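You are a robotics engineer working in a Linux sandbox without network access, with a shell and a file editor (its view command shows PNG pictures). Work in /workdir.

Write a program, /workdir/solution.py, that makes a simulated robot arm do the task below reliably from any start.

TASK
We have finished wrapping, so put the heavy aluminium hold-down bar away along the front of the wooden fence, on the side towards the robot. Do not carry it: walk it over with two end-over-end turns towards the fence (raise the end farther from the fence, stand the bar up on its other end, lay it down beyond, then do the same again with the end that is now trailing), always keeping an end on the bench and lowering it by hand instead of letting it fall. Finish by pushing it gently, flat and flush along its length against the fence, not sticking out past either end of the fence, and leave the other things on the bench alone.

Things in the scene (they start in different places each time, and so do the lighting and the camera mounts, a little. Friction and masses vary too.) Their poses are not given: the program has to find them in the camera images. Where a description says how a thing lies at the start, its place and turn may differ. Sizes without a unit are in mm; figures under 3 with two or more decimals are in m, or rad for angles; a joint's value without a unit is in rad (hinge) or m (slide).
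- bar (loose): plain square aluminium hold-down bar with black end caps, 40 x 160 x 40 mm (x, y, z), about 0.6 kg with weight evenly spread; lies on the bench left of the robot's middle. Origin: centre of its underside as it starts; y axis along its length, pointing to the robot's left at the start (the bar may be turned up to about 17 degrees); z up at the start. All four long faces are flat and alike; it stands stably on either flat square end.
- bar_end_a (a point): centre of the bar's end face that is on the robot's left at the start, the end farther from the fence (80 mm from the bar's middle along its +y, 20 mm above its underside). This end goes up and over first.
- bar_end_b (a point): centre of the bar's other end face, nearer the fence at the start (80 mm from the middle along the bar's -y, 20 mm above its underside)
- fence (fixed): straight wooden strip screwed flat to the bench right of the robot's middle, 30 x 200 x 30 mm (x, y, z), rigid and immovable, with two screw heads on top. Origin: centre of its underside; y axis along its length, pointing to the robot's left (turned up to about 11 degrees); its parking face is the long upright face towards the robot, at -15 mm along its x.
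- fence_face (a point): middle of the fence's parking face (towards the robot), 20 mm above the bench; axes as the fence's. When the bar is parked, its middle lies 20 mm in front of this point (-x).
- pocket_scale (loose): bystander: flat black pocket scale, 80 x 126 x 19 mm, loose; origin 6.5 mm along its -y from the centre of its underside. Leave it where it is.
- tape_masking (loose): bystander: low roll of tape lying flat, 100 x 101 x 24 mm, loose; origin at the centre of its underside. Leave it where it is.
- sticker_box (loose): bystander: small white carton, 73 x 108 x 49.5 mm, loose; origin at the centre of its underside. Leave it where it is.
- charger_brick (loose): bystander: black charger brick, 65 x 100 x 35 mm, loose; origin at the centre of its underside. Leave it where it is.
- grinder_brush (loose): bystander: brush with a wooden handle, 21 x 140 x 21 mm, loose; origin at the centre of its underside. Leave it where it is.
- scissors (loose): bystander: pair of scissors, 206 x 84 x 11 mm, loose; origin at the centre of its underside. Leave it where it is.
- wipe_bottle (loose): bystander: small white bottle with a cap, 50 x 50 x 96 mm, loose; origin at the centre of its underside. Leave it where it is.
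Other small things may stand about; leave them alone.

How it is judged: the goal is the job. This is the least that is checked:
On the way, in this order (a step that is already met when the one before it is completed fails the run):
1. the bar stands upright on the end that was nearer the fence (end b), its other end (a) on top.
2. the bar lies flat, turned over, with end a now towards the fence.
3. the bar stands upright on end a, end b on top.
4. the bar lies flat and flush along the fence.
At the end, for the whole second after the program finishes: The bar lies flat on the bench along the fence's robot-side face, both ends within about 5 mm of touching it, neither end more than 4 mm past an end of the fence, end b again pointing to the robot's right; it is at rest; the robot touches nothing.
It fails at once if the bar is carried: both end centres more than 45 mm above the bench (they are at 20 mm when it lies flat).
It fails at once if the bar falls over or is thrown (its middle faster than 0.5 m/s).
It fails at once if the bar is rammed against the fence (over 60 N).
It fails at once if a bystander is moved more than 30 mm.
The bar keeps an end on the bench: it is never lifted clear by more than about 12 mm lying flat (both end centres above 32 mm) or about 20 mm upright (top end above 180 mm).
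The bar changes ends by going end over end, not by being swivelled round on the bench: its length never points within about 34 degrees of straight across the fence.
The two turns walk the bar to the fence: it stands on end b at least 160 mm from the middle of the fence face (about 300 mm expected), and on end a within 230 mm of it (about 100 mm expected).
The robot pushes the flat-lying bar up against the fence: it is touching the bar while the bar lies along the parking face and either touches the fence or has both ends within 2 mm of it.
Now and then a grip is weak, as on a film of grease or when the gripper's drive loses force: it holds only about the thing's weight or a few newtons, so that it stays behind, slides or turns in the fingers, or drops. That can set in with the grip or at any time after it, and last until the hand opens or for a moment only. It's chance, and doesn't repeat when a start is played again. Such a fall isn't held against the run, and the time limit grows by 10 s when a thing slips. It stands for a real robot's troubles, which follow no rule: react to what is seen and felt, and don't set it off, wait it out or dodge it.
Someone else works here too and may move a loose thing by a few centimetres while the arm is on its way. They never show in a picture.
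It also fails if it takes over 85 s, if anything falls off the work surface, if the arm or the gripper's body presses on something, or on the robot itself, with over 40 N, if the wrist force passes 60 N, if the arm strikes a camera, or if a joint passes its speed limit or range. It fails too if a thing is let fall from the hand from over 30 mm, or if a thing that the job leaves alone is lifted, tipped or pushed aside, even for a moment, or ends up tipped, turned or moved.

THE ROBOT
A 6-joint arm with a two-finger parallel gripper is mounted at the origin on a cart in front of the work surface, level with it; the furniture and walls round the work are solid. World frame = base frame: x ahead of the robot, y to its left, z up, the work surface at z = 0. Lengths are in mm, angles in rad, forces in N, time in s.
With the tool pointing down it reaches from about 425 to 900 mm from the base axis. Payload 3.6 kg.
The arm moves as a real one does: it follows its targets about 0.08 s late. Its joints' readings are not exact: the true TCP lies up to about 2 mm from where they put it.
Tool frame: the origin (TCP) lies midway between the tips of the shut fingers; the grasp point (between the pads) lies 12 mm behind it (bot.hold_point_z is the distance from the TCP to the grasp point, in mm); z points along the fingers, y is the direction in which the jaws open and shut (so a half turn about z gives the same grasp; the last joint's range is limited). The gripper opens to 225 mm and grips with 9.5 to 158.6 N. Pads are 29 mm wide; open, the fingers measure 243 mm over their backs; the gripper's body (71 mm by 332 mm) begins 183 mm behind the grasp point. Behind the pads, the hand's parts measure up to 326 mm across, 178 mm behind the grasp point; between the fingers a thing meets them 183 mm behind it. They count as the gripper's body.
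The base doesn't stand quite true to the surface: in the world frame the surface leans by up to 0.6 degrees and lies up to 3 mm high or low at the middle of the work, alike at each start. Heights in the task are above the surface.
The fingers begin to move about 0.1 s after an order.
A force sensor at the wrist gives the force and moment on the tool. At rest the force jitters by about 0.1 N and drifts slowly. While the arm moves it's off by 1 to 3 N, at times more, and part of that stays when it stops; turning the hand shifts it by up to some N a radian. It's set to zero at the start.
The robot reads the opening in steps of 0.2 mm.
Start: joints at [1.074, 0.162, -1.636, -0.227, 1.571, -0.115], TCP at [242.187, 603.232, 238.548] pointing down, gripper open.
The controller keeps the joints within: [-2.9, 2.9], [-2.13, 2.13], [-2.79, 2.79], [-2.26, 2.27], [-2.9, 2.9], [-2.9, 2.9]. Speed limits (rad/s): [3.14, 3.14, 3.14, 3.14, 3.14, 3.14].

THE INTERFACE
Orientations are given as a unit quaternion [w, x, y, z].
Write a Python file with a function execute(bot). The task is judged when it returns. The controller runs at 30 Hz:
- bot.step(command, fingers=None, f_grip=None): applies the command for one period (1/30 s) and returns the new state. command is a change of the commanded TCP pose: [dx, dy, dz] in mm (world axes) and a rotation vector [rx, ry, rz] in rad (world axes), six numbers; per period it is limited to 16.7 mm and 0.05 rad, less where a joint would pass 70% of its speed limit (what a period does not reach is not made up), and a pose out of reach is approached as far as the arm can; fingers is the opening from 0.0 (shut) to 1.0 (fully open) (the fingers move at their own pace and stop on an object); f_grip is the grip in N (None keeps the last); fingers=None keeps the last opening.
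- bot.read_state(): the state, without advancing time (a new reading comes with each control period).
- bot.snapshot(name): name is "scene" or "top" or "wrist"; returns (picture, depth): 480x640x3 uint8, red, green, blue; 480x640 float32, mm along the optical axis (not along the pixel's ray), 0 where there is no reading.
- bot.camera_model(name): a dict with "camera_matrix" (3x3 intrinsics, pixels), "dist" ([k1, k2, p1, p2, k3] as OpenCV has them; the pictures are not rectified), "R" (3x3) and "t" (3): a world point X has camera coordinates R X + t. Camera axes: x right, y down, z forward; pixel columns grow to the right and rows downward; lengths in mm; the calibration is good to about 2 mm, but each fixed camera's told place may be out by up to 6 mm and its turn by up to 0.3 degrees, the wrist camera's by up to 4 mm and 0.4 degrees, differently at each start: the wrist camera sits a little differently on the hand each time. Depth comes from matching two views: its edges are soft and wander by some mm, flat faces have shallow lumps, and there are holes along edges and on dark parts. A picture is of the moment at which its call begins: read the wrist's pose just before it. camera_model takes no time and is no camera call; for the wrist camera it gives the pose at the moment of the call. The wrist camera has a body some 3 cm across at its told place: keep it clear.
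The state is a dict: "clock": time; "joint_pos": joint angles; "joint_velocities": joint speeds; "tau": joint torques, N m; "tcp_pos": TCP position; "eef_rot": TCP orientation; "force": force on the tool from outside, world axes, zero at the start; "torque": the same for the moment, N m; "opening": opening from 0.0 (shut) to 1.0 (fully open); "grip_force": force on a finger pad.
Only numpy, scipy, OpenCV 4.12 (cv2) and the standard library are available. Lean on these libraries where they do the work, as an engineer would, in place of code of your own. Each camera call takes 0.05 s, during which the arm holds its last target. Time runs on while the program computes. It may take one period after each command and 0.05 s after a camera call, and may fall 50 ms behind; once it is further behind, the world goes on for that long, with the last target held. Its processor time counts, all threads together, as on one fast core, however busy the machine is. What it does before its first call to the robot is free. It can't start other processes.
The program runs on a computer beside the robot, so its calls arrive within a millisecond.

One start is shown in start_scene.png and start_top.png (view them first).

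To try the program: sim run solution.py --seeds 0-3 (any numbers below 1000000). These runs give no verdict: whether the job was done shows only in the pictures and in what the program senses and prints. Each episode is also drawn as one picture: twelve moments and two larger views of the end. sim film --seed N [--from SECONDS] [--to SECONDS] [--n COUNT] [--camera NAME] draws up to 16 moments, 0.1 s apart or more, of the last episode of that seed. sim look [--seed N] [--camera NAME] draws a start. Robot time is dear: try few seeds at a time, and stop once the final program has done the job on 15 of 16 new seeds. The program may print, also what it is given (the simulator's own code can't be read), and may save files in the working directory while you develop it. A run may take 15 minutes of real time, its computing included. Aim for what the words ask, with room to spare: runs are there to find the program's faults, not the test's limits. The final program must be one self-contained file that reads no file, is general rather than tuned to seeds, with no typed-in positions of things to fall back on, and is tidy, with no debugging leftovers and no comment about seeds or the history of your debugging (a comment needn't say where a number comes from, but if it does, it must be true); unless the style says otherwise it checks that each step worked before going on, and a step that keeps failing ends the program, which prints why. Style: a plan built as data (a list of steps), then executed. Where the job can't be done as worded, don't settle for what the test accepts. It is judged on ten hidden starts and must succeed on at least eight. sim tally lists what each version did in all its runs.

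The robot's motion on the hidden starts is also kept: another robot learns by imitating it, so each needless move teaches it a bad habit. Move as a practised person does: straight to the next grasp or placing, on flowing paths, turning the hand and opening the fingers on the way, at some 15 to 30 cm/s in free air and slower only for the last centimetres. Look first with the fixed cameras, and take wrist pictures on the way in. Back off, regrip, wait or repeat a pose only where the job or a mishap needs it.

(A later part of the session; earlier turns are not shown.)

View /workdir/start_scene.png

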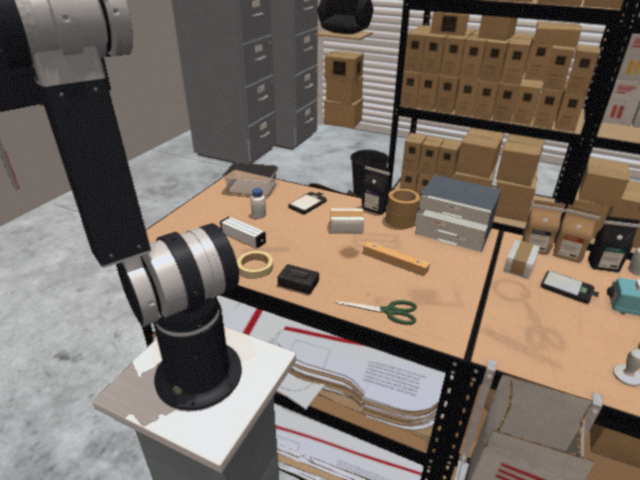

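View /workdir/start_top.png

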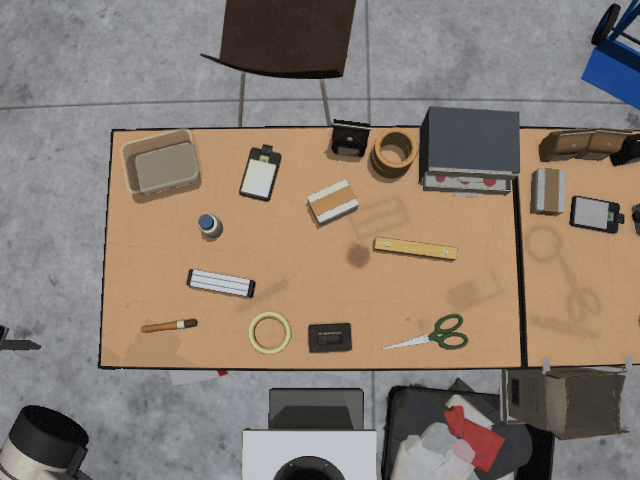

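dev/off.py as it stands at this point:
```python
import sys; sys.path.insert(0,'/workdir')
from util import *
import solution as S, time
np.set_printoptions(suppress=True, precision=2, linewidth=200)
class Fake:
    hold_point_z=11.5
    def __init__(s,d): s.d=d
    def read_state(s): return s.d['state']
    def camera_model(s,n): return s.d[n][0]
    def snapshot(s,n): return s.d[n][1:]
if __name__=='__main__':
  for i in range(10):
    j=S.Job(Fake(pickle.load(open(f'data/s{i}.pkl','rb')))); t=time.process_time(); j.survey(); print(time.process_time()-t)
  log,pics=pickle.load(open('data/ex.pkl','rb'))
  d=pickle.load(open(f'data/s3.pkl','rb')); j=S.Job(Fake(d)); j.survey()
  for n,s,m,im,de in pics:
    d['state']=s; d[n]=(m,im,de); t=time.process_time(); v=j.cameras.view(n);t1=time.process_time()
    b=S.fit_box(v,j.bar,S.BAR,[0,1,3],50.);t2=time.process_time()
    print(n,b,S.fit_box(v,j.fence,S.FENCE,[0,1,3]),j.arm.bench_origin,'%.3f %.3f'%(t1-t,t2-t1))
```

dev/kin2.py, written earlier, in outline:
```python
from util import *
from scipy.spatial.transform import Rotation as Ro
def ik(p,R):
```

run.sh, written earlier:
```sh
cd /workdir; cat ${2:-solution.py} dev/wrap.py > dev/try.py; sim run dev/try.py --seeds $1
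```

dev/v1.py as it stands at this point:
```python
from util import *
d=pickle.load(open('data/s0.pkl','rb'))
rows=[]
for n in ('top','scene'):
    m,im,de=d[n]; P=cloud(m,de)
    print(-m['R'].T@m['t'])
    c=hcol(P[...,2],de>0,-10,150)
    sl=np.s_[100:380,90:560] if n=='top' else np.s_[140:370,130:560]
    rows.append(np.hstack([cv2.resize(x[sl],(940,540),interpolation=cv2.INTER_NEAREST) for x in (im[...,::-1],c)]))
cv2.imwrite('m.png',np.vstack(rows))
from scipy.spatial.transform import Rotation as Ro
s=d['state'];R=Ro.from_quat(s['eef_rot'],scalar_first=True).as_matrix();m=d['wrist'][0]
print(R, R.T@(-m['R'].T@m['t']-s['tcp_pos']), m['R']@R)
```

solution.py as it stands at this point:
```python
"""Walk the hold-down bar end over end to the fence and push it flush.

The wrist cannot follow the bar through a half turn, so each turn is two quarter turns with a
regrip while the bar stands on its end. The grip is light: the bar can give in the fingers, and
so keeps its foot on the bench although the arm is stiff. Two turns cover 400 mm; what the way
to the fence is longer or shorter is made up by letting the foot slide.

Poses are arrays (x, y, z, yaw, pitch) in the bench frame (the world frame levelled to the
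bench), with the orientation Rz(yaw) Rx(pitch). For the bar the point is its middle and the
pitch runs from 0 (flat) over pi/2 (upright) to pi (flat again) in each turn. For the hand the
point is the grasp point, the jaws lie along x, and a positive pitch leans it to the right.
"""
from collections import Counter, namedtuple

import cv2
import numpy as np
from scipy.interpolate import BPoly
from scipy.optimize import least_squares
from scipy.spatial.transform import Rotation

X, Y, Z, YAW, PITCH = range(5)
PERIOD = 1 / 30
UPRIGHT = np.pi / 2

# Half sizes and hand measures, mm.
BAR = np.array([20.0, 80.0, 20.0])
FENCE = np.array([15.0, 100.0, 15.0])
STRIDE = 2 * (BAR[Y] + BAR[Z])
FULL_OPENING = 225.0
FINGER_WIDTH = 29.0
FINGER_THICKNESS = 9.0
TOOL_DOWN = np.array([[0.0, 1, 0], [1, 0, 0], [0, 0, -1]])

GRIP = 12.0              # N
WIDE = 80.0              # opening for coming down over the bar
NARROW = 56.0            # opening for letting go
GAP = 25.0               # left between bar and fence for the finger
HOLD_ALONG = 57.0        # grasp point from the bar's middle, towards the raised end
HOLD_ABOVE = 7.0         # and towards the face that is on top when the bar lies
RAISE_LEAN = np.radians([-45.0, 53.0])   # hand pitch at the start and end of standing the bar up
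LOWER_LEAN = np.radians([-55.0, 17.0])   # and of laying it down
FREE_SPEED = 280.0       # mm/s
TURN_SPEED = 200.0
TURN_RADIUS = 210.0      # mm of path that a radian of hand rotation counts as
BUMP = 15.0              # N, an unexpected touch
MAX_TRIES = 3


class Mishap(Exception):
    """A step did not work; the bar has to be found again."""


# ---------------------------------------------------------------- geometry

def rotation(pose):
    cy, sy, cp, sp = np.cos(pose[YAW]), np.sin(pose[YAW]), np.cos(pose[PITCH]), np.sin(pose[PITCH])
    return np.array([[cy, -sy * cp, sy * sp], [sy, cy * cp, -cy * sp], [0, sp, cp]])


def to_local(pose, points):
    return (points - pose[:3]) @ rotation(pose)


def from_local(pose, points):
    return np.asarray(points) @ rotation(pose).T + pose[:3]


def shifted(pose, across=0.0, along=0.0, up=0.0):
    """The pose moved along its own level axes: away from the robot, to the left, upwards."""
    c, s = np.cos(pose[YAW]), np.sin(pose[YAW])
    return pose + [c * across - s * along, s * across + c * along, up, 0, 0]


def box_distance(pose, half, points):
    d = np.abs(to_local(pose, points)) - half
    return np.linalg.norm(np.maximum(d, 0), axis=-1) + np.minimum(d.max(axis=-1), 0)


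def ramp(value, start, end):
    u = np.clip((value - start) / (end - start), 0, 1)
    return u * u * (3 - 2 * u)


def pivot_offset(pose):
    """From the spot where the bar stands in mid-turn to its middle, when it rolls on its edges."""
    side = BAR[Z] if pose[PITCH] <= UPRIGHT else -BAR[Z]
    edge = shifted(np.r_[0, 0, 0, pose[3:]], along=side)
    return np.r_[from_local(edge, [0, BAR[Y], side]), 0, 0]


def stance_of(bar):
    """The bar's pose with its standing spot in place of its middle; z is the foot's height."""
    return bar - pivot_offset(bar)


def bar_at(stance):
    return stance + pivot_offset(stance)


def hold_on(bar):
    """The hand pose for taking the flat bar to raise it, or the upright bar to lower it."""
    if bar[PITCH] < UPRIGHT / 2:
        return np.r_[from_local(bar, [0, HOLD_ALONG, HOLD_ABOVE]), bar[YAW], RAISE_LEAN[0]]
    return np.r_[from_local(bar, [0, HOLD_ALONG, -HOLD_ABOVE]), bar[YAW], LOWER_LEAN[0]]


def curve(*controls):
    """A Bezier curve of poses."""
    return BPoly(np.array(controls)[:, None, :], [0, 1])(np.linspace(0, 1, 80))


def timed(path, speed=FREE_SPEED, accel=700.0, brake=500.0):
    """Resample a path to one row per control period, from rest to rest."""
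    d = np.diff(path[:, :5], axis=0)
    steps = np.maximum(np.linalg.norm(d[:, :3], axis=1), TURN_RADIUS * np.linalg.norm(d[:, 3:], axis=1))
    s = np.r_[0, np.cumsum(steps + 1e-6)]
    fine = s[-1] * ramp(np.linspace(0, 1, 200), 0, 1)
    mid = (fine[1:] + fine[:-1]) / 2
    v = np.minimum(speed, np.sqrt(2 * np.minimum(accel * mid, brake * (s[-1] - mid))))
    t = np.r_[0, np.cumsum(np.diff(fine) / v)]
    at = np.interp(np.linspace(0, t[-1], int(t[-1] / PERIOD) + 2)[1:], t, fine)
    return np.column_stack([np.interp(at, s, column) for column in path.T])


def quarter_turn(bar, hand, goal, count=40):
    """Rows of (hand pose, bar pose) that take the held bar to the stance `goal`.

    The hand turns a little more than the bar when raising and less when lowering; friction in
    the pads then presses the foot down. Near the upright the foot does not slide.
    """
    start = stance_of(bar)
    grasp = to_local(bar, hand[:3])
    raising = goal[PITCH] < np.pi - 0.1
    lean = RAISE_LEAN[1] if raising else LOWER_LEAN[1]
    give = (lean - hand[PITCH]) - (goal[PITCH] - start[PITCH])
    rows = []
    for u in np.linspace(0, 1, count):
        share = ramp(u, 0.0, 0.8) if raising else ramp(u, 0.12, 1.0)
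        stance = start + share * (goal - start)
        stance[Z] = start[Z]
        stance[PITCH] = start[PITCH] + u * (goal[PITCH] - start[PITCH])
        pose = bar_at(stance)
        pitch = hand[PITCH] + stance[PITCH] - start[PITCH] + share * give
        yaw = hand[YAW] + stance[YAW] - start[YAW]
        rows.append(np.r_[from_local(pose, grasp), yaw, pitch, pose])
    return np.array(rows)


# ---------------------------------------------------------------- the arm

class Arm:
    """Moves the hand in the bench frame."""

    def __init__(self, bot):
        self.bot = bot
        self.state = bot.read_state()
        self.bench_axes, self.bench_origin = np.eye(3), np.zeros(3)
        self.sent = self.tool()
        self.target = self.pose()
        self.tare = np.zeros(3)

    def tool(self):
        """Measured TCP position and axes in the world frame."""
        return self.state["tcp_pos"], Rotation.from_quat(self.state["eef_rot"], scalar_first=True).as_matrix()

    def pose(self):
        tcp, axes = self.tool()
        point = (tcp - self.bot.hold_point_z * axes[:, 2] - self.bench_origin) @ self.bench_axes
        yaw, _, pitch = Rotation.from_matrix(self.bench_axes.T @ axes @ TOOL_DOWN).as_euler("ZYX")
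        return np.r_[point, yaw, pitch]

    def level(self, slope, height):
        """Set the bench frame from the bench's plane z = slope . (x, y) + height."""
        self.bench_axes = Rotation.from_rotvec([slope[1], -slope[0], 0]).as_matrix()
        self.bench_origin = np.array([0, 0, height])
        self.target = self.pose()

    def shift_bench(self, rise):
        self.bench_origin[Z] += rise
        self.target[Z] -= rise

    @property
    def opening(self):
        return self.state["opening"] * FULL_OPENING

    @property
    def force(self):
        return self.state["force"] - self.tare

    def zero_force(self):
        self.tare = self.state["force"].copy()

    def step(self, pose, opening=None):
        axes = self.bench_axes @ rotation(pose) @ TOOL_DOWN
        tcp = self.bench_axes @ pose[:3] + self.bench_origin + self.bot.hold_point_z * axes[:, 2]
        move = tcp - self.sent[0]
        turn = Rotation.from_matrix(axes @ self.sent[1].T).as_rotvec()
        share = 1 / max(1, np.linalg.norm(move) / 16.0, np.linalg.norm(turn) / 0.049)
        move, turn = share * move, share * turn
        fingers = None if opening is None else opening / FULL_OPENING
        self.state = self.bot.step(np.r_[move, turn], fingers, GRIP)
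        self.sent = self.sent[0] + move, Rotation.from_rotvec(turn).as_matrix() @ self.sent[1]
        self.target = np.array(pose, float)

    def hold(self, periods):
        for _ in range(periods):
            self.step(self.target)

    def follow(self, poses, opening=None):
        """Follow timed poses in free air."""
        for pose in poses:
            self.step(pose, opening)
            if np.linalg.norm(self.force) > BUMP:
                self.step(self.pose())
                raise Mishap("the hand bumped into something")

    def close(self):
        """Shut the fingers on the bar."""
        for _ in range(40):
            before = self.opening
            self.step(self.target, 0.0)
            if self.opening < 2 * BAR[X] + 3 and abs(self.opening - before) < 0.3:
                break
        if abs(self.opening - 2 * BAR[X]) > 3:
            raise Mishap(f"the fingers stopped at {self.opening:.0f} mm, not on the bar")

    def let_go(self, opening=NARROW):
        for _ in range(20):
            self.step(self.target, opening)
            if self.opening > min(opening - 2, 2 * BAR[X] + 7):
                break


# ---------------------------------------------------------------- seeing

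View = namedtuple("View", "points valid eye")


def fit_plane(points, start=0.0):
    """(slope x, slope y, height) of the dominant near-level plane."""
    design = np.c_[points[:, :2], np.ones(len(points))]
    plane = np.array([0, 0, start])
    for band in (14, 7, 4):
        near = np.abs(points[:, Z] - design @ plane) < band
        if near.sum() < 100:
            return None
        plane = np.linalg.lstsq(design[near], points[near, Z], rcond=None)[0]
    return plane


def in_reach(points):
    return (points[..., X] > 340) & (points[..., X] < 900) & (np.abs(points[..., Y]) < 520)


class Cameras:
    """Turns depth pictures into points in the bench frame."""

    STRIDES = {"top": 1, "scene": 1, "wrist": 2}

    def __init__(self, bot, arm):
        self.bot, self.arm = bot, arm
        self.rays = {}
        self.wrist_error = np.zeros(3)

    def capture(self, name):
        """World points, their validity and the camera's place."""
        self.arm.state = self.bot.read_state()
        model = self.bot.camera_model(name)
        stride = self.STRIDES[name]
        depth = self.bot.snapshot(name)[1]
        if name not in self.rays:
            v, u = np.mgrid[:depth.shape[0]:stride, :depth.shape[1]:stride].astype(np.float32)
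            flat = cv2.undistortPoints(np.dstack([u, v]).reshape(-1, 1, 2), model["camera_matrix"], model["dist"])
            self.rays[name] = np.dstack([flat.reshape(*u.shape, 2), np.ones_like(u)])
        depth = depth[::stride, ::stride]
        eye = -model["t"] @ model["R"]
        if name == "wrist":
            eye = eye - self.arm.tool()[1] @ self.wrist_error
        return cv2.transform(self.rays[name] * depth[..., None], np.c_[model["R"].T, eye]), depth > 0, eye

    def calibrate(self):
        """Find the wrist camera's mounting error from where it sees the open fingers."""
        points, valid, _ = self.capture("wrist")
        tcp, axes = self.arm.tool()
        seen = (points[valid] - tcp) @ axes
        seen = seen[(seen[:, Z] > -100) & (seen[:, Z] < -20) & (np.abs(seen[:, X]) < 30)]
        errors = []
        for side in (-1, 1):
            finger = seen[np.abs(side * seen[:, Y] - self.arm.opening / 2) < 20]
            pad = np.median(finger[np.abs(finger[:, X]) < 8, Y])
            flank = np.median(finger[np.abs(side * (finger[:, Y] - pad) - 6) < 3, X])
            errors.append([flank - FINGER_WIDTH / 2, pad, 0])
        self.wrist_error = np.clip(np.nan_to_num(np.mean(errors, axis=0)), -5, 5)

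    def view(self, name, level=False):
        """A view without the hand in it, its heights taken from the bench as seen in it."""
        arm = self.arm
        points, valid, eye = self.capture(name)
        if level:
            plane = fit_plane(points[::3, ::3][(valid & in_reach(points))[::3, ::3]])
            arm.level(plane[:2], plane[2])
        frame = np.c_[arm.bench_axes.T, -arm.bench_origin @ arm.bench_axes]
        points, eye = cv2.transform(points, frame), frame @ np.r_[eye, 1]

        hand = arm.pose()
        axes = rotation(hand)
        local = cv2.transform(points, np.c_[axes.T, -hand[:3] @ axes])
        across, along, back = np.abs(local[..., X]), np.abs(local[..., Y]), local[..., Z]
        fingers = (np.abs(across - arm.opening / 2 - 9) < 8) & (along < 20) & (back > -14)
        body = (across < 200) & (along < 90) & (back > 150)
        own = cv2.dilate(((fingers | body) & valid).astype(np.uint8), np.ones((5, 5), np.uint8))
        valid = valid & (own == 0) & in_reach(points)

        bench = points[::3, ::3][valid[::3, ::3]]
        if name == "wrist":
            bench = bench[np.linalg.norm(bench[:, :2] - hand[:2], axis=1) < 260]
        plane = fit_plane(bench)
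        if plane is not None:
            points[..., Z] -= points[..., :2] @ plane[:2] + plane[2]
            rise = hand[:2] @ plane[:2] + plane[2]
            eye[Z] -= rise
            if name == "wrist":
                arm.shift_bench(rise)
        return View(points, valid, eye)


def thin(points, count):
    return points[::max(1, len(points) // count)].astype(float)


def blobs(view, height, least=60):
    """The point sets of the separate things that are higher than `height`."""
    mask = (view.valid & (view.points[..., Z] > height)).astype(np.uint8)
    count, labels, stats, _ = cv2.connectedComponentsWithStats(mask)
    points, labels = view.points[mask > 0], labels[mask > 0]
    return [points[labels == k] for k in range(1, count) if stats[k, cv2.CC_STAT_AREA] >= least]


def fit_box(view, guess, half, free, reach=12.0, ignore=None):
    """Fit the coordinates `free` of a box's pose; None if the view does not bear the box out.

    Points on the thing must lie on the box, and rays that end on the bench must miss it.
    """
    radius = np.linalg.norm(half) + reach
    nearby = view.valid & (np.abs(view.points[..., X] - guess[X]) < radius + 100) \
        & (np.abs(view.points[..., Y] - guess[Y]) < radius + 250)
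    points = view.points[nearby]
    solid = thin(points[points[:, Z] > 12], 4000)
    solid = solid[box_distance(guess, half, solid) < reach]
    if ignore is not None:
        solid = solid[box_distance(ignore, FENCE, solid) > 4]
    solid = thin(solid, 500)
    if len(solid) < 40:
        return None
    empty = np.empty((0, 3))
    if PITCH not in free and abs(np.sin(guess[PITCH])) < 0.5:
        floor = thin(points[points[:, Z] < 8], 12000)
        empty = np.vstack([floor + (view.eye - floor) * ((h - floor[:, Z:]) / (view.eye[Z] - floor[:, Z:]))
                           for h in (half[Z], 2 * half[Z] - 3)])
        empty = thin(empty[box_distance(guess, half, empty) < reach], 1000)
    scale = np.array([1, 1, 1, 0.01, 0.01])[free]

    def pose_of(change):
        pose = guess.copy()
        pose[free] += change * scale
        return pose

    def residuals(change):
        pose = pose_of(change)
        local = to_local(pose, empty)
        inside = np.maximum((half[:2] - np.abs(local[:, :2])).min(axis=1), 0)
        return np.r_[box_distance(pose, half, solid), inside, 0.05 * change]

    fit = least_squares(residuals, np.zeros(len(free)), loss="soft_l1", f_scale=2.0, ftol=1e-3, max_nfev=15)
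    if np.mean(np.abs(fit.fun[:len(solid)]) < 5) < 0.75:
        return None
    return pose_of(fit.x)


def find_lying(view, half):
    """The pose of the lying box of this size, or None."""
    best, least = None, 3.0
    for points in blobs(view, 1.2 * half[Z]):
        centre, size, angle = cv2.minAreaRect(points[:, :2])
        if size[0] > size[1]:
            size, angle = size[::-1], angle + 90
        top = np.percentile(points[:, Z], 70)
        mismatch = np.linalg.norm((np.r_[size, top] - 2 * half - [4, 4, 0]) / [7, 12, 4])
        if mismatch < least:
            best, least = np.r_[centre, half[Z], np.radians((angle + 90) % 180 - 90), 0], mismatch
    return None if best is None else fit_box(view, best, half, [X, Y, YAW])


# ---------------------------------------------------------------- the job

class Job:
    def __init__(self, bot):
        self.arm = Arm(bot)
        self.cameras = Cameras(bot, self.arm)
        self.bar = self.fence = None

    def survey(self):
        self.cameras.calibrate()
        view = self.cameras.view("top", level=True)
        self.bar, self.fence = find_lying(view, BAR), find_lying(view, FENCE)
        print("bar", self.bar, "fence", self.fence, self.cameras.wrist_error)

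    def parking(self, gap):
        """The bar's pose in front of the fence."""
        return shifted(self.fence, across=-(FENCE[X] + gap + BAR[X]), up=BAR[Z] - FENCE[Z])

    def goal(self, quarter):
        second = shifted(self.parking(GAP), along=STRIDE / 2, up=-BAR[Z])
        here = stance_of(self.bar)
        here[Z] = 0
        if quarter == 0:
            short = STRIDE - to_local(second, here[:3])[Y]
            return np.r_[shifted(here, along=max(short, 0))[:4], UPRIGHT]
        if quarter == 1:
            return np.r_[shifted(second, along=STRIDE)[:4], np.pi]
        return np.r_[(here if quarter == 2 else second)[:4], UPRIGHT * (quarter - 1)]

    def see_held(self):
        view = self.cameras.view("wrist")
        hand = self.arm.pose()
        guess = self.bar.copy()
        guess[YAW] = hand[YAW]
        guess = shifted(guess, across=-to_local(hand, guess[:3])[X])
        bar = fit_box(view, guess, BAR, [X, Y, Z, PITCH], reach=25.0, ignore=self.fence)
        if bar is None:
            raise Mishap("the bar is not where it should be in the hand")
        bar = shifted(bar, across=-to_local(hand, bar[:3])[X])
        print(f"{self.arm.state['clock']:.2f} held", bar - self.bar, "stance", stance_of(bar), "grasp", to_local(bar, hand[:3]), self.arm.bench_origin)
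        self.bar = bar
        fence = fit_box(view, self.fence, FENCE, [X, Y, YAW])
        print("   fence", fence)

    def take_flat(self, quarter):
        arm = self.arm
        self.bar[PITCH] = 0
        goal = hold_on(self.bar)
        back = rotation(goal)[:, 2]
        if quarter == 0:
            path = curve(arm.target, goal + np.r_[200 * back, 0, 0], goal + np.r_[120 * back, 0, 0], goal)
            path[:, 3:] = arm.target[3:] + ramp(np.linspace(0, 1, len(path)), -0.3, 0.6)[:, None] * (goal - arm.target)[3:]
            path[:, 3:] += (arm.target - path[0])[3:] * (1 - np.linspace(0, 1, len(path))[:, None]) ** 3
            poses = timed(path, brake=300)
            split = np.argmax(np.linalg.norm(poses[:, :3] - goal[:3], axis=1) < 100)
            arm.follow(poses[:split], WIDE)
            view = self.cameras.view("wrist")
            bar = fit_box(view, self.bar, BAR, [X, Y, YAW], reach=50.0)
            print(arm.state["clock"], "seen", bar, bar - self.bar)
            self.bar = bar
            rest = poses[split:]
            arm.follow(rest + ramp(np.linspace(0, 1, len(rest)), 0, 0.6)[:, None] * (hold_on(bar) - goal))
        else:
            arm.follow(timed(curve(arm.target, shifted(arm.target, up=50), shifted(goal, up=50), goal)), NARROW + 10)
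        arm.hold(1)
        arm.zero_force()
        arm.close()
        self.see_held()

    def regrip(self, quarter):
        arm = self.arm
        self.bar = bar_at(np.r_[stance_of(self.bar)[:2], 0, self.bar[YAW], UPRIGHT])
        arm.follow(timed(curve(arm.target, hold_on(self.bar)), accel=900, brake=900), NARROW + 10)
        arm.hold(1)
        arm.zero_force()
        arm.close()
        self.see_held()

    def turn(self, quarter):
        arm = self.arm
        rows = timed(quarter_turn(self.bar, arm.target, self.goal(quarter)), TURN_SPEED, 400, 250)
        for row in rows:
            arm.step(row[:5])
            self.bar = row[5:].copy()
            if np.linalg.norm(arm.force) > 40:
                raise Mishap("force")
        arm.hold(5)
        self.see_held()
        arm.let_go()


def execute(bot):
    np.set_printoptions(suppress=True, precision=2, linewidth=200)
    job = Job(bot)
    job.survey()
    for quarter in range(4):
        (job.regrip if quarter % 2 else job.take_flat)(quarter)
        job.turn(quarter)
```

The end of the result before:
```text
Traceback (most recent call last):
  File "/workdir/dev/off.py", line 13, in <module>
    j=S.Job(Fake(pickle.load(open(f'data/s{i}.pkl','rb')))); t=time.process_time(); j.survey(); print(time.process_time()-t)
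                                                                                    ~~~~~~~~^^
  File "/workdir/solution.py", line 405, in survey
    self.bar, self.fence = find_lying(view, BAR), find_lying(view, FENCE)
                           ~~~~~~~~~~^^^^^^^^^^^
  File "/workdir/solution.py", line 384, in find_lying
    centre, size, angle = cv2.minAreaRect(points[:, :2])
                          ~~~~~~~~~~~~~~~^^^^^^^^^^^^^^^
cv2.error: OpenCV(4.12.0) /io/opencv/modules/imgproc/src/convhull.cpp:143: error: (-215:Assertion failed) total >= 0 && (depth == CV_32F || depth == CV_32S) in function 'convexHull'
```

```bash
cd /workdir; sed -i 's/cv2.minAreaRect(points\[:, :2\])/cv2.minAreaRect(points[:, :2].astype(np.float32))/' solution.py; OMP_NUM_THREADS=1 OPENBLAS_NUM_THREADS=1 python3 dev/off.py; python3 -c "
import pickle;d=pickle.load(open('data/s0.pkl','rb'));print(d['top'][2].dtype)"
```

```text
bar [578.53 134.85  20.    -0.31   0.  ] fence [ 607.93 -247.77   15.      0.06    0.  ] [-2.29  0.24  0.  ]
1.1462447660000001
bar [560.08 184.88  20.     0.27   0.  ] fence [ 597.8  -207.02   15.     -0.02    0.  ] [-1.64 -3.15  0.  ]
0.32403663900000046
bar [510.41 218.94  20.    -0.2    0.  ] fence [ 585.79 -154.23   15.     -0.16    0.  ] [-2.5   0.18  0.  ]
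0.2800216830000002
bar [545.04 217.59  20.     0.02   0.  ] fence [ 660.25 -235.25   15.     -0.13    0.  ] [ 0.28 -0.74  0.  ]
0.3161759129999995
bar [563.64 163.02  20.    -0.27   0.  ] fence [ 543.99 -104.28   15.     -0.15    0.  ] [ 1.54 -0.3   0.  ]
0.17724958799999957
bar [524.48 299.67  20.    -0.12   0.  ] fence [ 583.06 -284.48   15.     -0.18    0.  ] [2.99 0.35 0.  ]
0.31066312000000096
bar [479.46 245.61  20.    -0.07   0.  ] fence [ 520.99 -157.59   15.     -0.07    0.  ] [-0.27  0.55  0.  ]
0.3953446869999997
bar [555.01 318.21  20.    -0.13   0.  ] fence [ 658.   -272.63   15.      0.13    0.  ] [-0.21 -1.65  0.  ]
0.14719051400000005
bar [463.69 243.75  20.     0.18   0.  ] fence [ 595.82 -340.11   15.     -0.03    0.  ] [-0.77 -1.58  0.  ]
0.19148523900000036
bar [643.81  79.03  20.     0.14   0.  ] fence [ 677.64 -259.15   15.      0.19    0.  ] [0.68 1.26 0.  ]
0.21711967899999962
bar [545.04 217.59  20.     0.02   0.  ] fence [ 660.25 -235.25   15.     -0.13    0.  ] [ 0.28 -0.74  0.  ]
wrist [546.07 224.5   20.     0.04   0.  ] None [ 0.    0.   -3.84] 0.014 0.026
wrist [532.66 245.36  20.     0.04   0.  ] None [ 0.    0.   -4.25] 0.007 0.029
wrist [532.26 245.37  20.     0.05   0.  ] None [ 0.    0.   -4.52] 0.007 0.027
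scene [531.87 248.92  20.     0.05   0.  ] [ 659.79 -228.79   15.     -0.11    0.  ] [ 0.    0.   -4.52] 0.932 0.029
top [533.49 239.27  20.     0.05   0.  ] [ 659.42 -235.89   15.     -0.15    0.  ] [ 0.    0.   -4.52] 0.061 0.033
wrist [532.28 245.56  20.     0.05   0.  ] None [ 0.    0.   -4.54] 0.007 0.023
scene [531.99 248.47  20.     0.04   0.  ] [ 660.42 -229.46   15.     -0.1     0.  ] [ 0.    0.   -4.54] 0.266 0.045
top [535.44 232.46  20.     0.05   0.  ] None [ 0.    0.   -4.54] 0.028 0.034
wrist None [ 659.46 -232.6    15.     -0.14    0.  ] [ 0.   0.  -6.4] 0.007 0.002
scene [533.65 249.38  20.     0.05   0.  ] [ 658.95 -228.8    15.     -0.09    0.  ] [ 0.   0.  -6.4] 0.018 0.028
top None [ 658.74 -236.15   15.     -0.15    0.  ] [ 0.   0.  -6.4] 0.038 0.009
wrist None [ 661.38 -232.64   15.     -0.14    0.  ] [ 0.    0.   -5.56] 0.011 0.003
scene [534.18 247.59  20.     0.03   0.  ] [ 659.59 -228.25   15.     -0.11    0.  ] [ 0.    0.   -5.56] 0.149 0.035
wrist None [ 661.36 -232.23   15.     -0.13    0.  ] [ 0.    0.   -5.48] 0.006 0.001
float32
```

```bash
cd /workdir; cat > dev/pl.py <<'E'
import sys; sys.path.insert(0,'/workdir')
from kin2 import *
import solution as S
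s0,log,pics=pickle.load(open(f'data/run_{sys.argv[1]}.pkl','rb'))
G=lambda k:np.array([s[k] for s in log])
p=s0['tcp_pos'].copy();R=Ro.from_quat(s0['eef_rot'],scalar_first=True);cp=[]
for s in log: p=p+s['cmd'][:3];cp.append(p)
cp=np.array(cp);n=np.arange(len(cp));lag=np.stack([np.interp(n-2.2,n,cp[:,k]) for k in range(3)],1)
lean=np.degrees((Ro.from_quat(G('eef_rot'),scalar_first=True)*Ro.from_matrix(S.TOOL_DOWN)).as_euler('ZYX')[:,[0,2]])
a,b=(int(sys.argv[2]),int(sys.argv[3])) if len(sys.argv)>2 else (0,len(log))
plot([(k,v[a:b]) for k,v in [('force',G('force')),('yaw,lean,z',np.c_[lean,G('tcp_pos')[:,2]]),('err',np.clip(G('tcp_pos')-lag,-6,6)),('open,grip',np.c_[np.minimum(G('opening')*225,90),G('grip_force')]),('qd',G('joint_velocities')),('speed,dt',np.c_[np.r_[0,np.linalg.norm(np.diff(G('tcp_pos'),axis=0),axis=1)/np.diff(G('clock'))],np.r_[0,np.minimum(np.diff(G('clock')),.4)*1e3]])]])
t=[cv2.putText(im[...,::-1].copy(),'%.1f'%st['clock'],(5,25),0,.8,(0,0,255),2) for n,st,m,im,de,i in pics[2:]]
t=[cv2.resize(x,(480,360)) for x in t]; t+=[t[0]*0]*(-len(t)%4)
cv2.imwrite('m2.png',np.vstack([np.hstack(t[i:i+4]) for i in range(0,len(t),4)]))
E
sh dev/run.sh 3; python3 dev/pl.py 15841
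```

View /workdir/m.png

View /workdir/m2.png

```text
seed 3: ran (21.97 s, 0.24 s of it while the program computed)
  peaks (forces smoothed over 0.04 s; joint_speed as a share of its limit): {'wrist_N': 9.99, 'joint_speed': 0.48}; upsets: ['bar was moved 25 mm at 1.5 s']
  printed:
    bar [545.86 216.63  20.     0.03   0.  ] fence [ 659.41 -235.94   15.     -0.13    0.  ] [ 0.25 -0.62  0.  ]
    2.025 seen [530.93 245.62  20.     0.04   0.  ] [-14.93  28.98   0.     0.01   0.  ]
    3.44 held [ 0.3  -0.51  0.6   0.    0.  ] stance [534.81 145.25   0.25   0.04   0.  ] grasp [ 0.   57.86  6.67] [ 0.    0.   -4.61]
       fence None
    6.12 held [-1.19 -0.19  0.55  0.   -0.  ] stance [533.63 144.8    0.74   0.04   1.57] grasp [ 0.   57.8   6.81] [ 0.    0.   -3.75]
       fence None
    8.54 held [ 0.23  1.04  0.66 -0.    0.  ] stance [533.85 146.2    0.57   0.04   1.58] grasp [-0.   58.66 -6.05] [ 0.    0.   -5.36]
       fence [ 656.56 -233.1    15.     -0.14    0.  ]
    11.07 held [ 0.12  3.31 -0.03  0.   -0.  ] stance [638.59  72.57   0.41  -0.13   3.14] grasp [ 0.   60.64 -5.86] [ 0.    0.   -4.61]
       fence None
    13.12 held [-0.49 -0.96  0.18 -0.    0.  ] stance [ 612.42 -126.66    0.53   -0.13    0.  ] grasp [-0.   57.81  8.08] [ 0.    0.   -5.39]
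       fence None
    15.81 held [ 1.29 -0.32  0.64  0.   -0.03] stance [ 613.44 -129.1     0.68   -0.13    1.54] grasp [ 0.   57.75  8.27] [ 0.    0.   -5.09]
       fence None
    18.19 held [ 0.15  2.02  0.75 -0.    0.01] stance [ 613.64 -126.65    0.64   -0.13    1.58] grasp [ 0.   57.64 -5.  ] [ 0.    0.   -6.22]
       fence [ 660.17 -232.37   15.     -0.13    0.  ]
    20.38 held [ 0.44  0.53 -0.07  0.    0.  ] stance [ 613.1  -128.5     0.6    -0.13    3.14] grasp [-0.   57.4  -5.34] [ 0.    0.   -5.45]
       fence [ 660.91 -230.8    15.     -0.14    0.  ]
    log 15841 t=20.6
seed 3 drawn, picture: /workdir/pics/film_12_3.png
1 run
```

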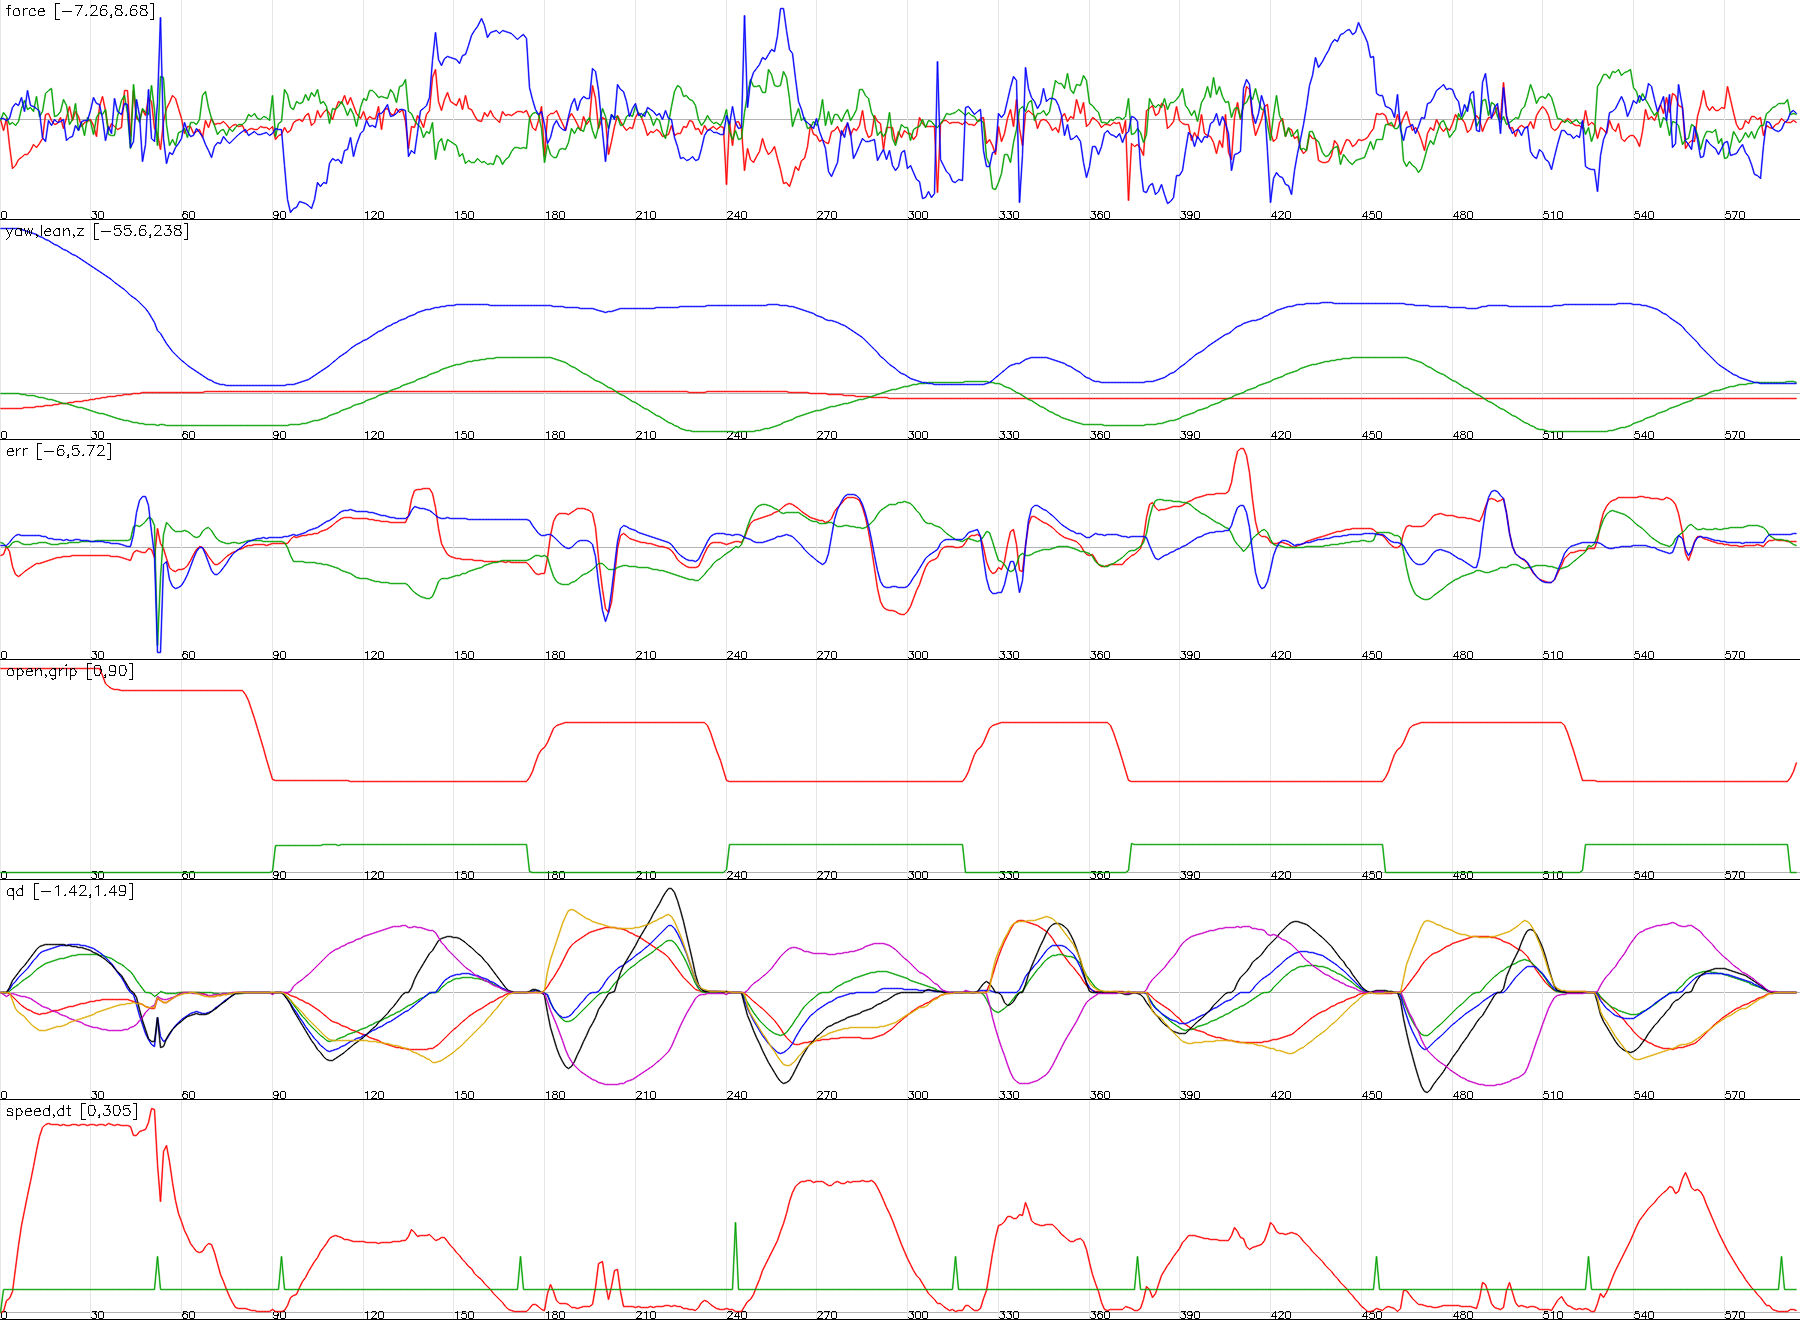

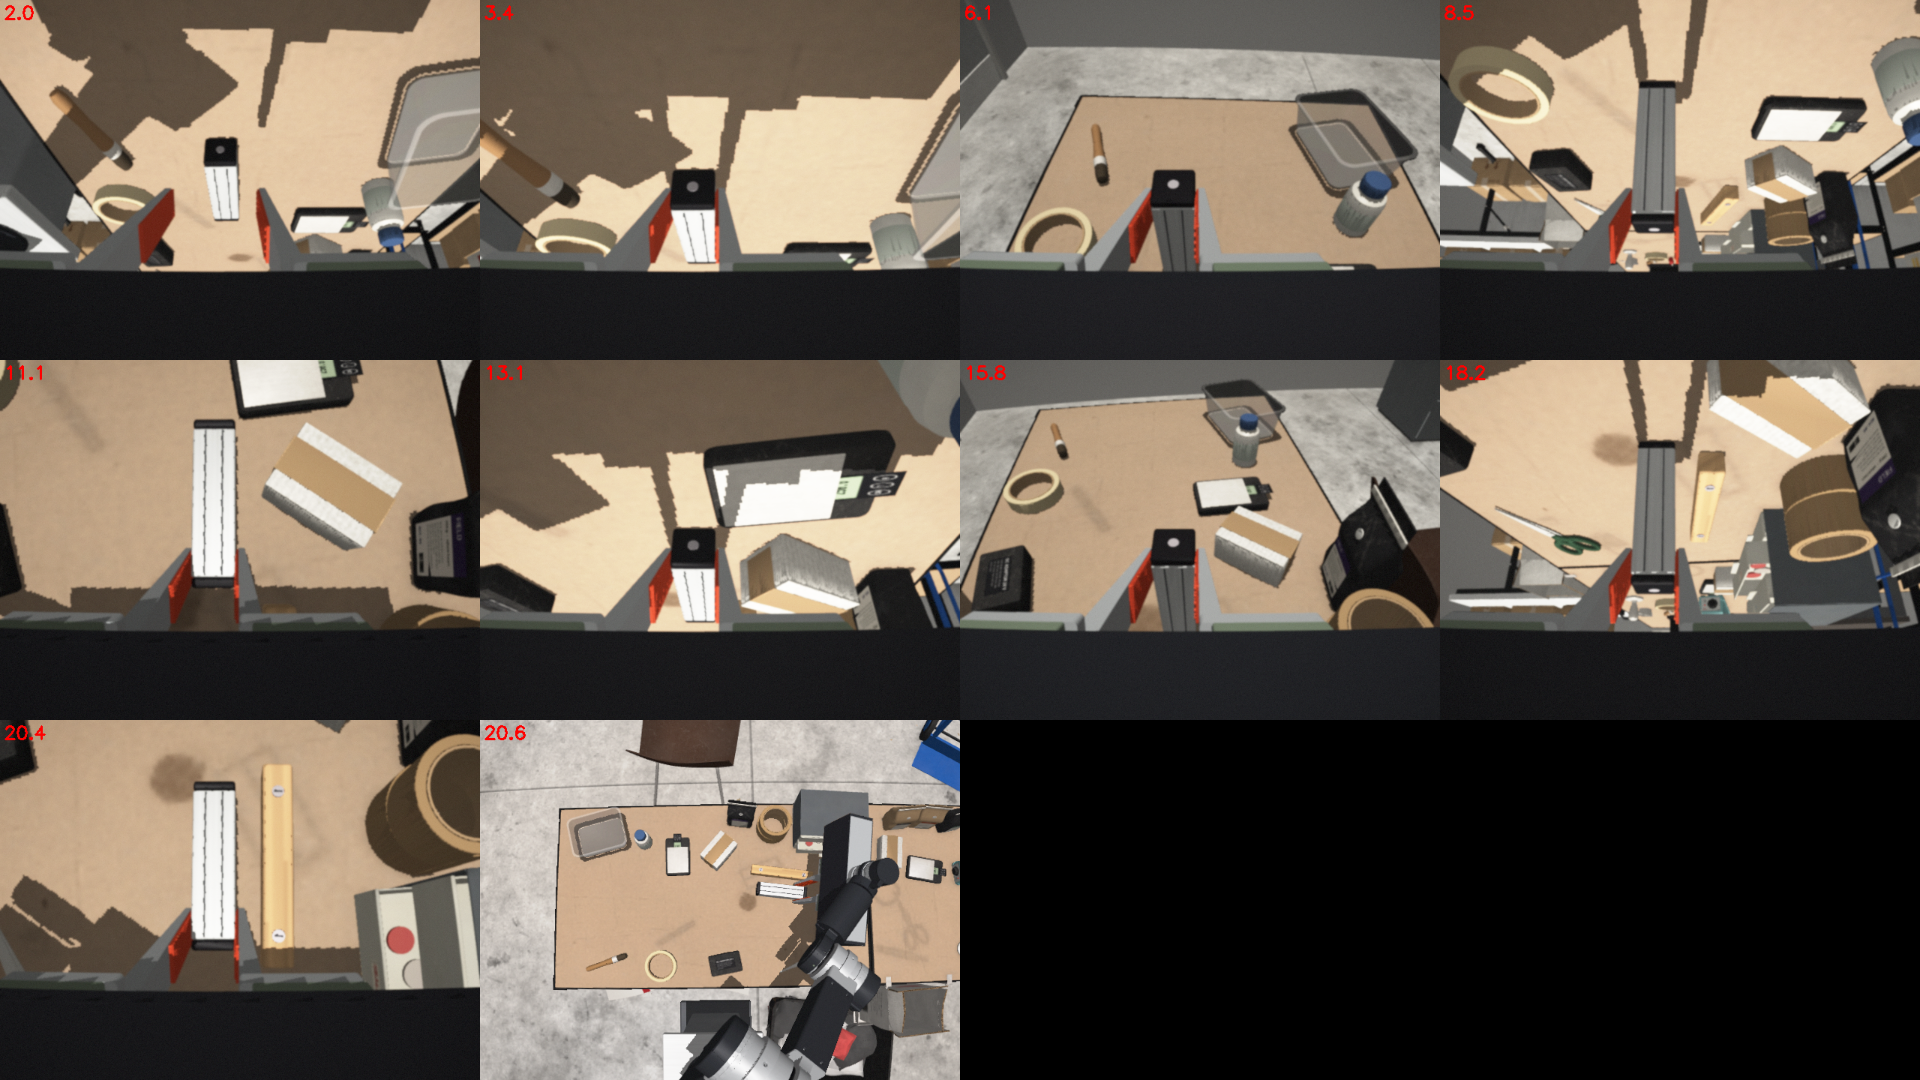

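```bash
cd /workdir; for s in $(seq 10 39); do sim look --seed $s --camera top | cut -d' ' -f2; done > l.txt; python3 -c "
import cv2,numpy as np
im=[cv2.putText(cv2.imread(f.strip())[110:380,110:510].copy(),str(10+i),(5,20),0,.7,(0,0,255),2) for i,f in enumerate(open('l.txt'))]
cv2.imwrite('m.png',np.vstack([np.hstack(im[i:i+5]) for i in range(0,30,5)]))"; rm l.txt
```

View /workdir/m.png

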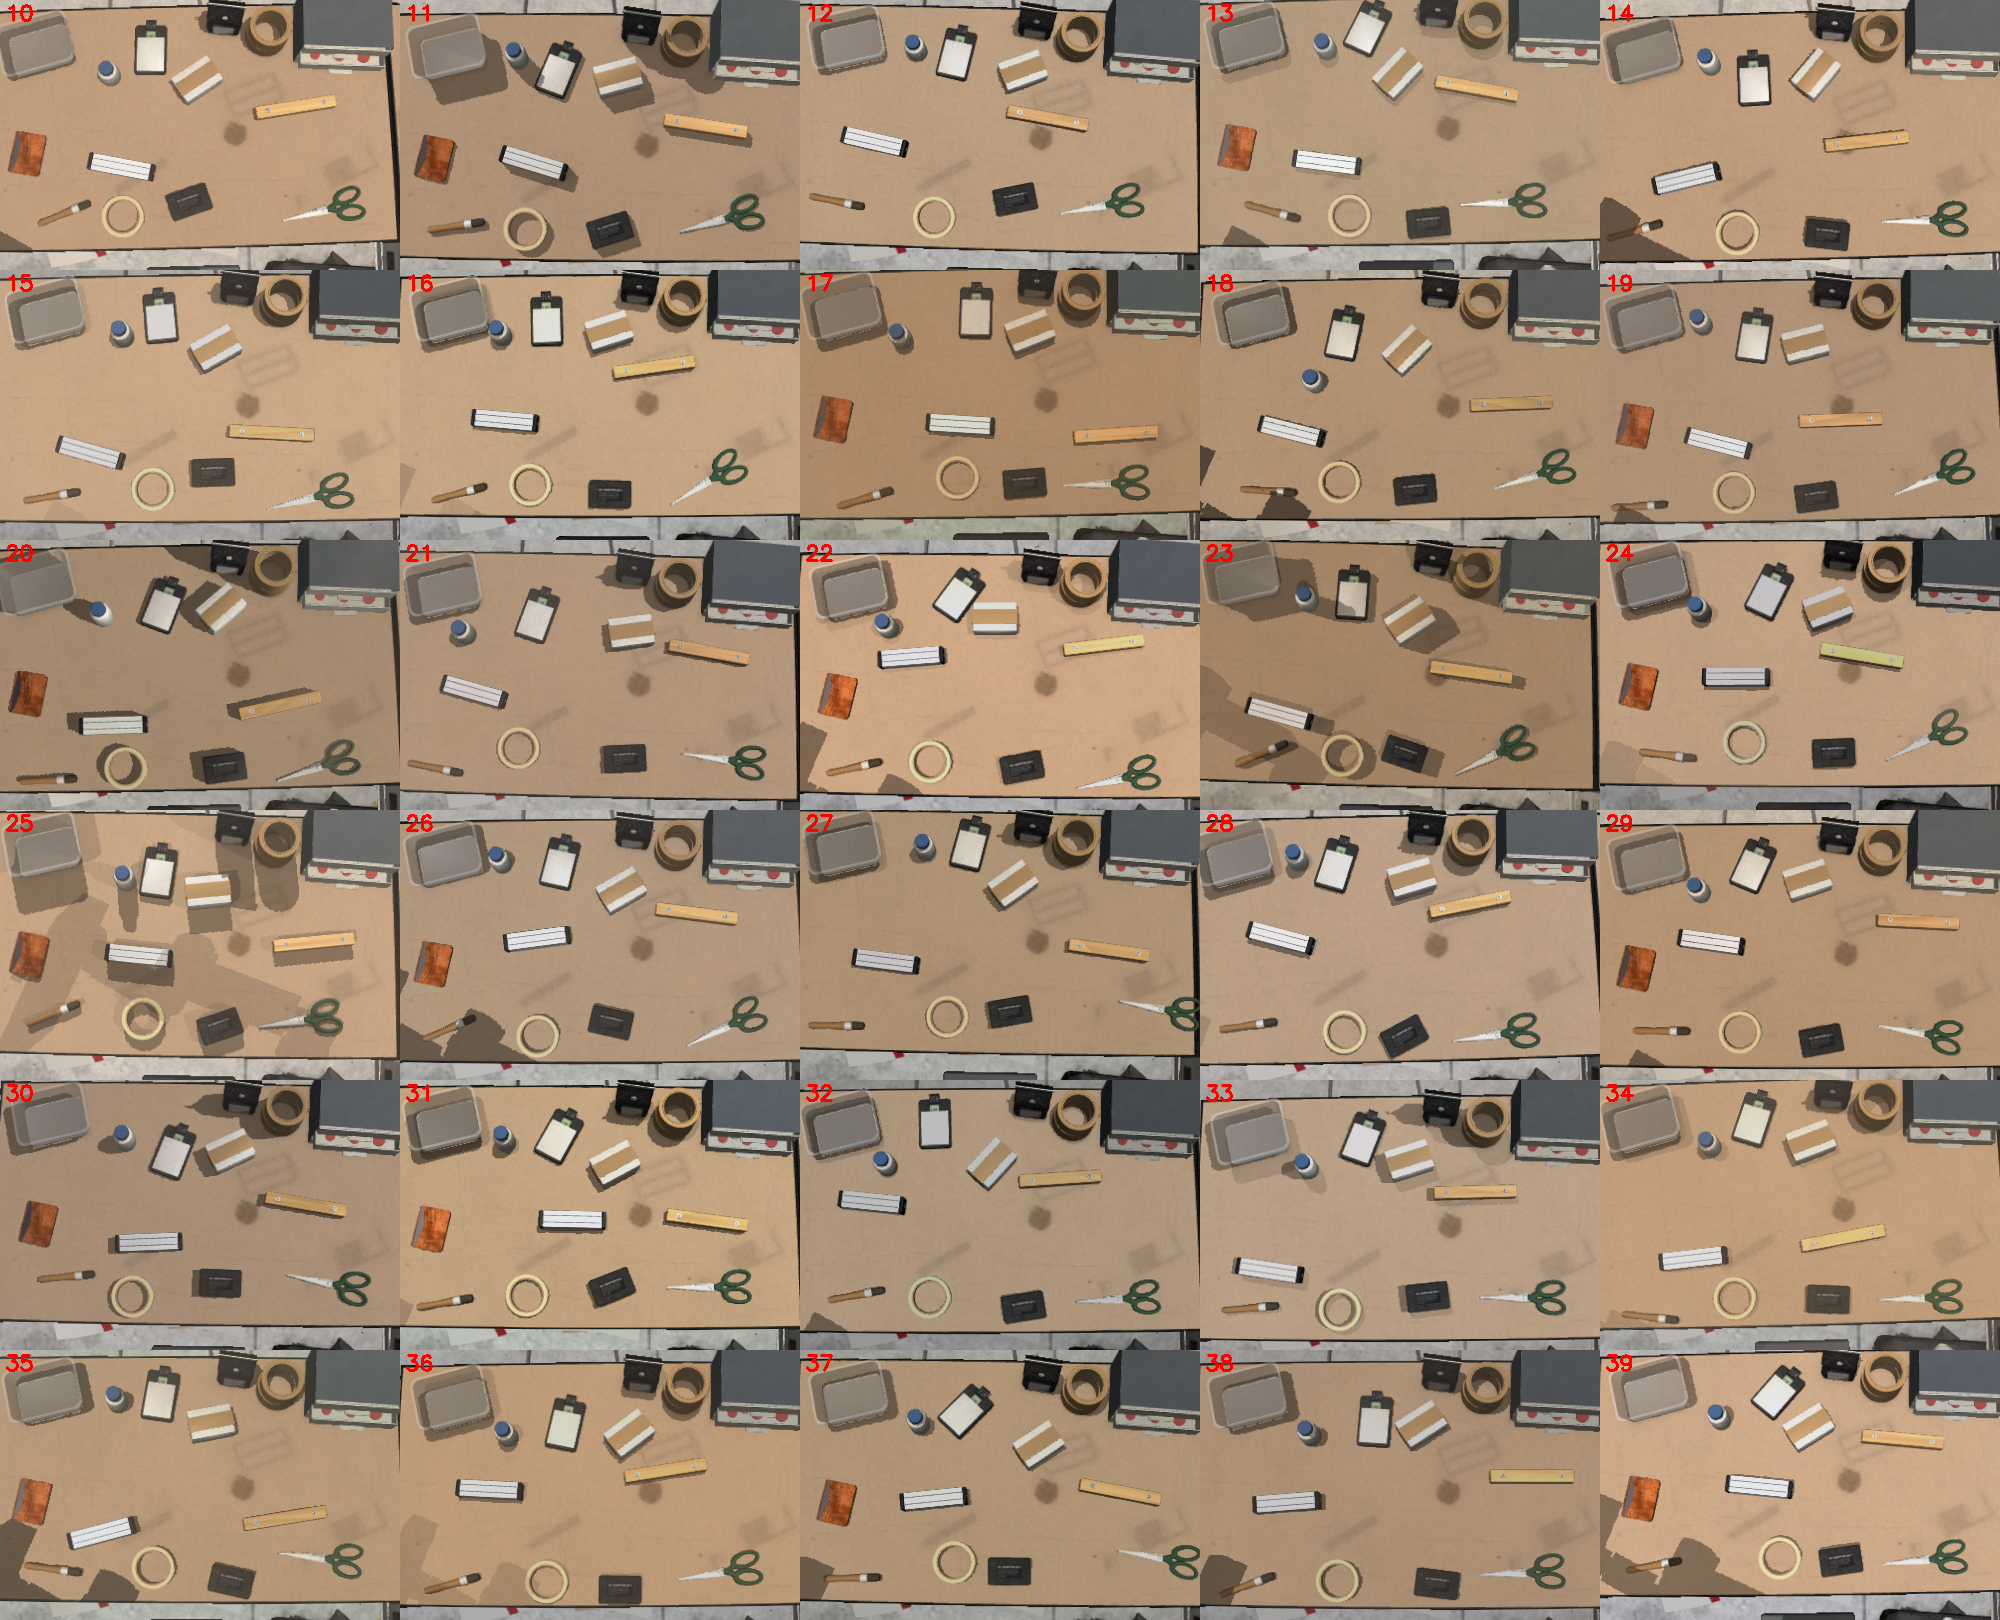

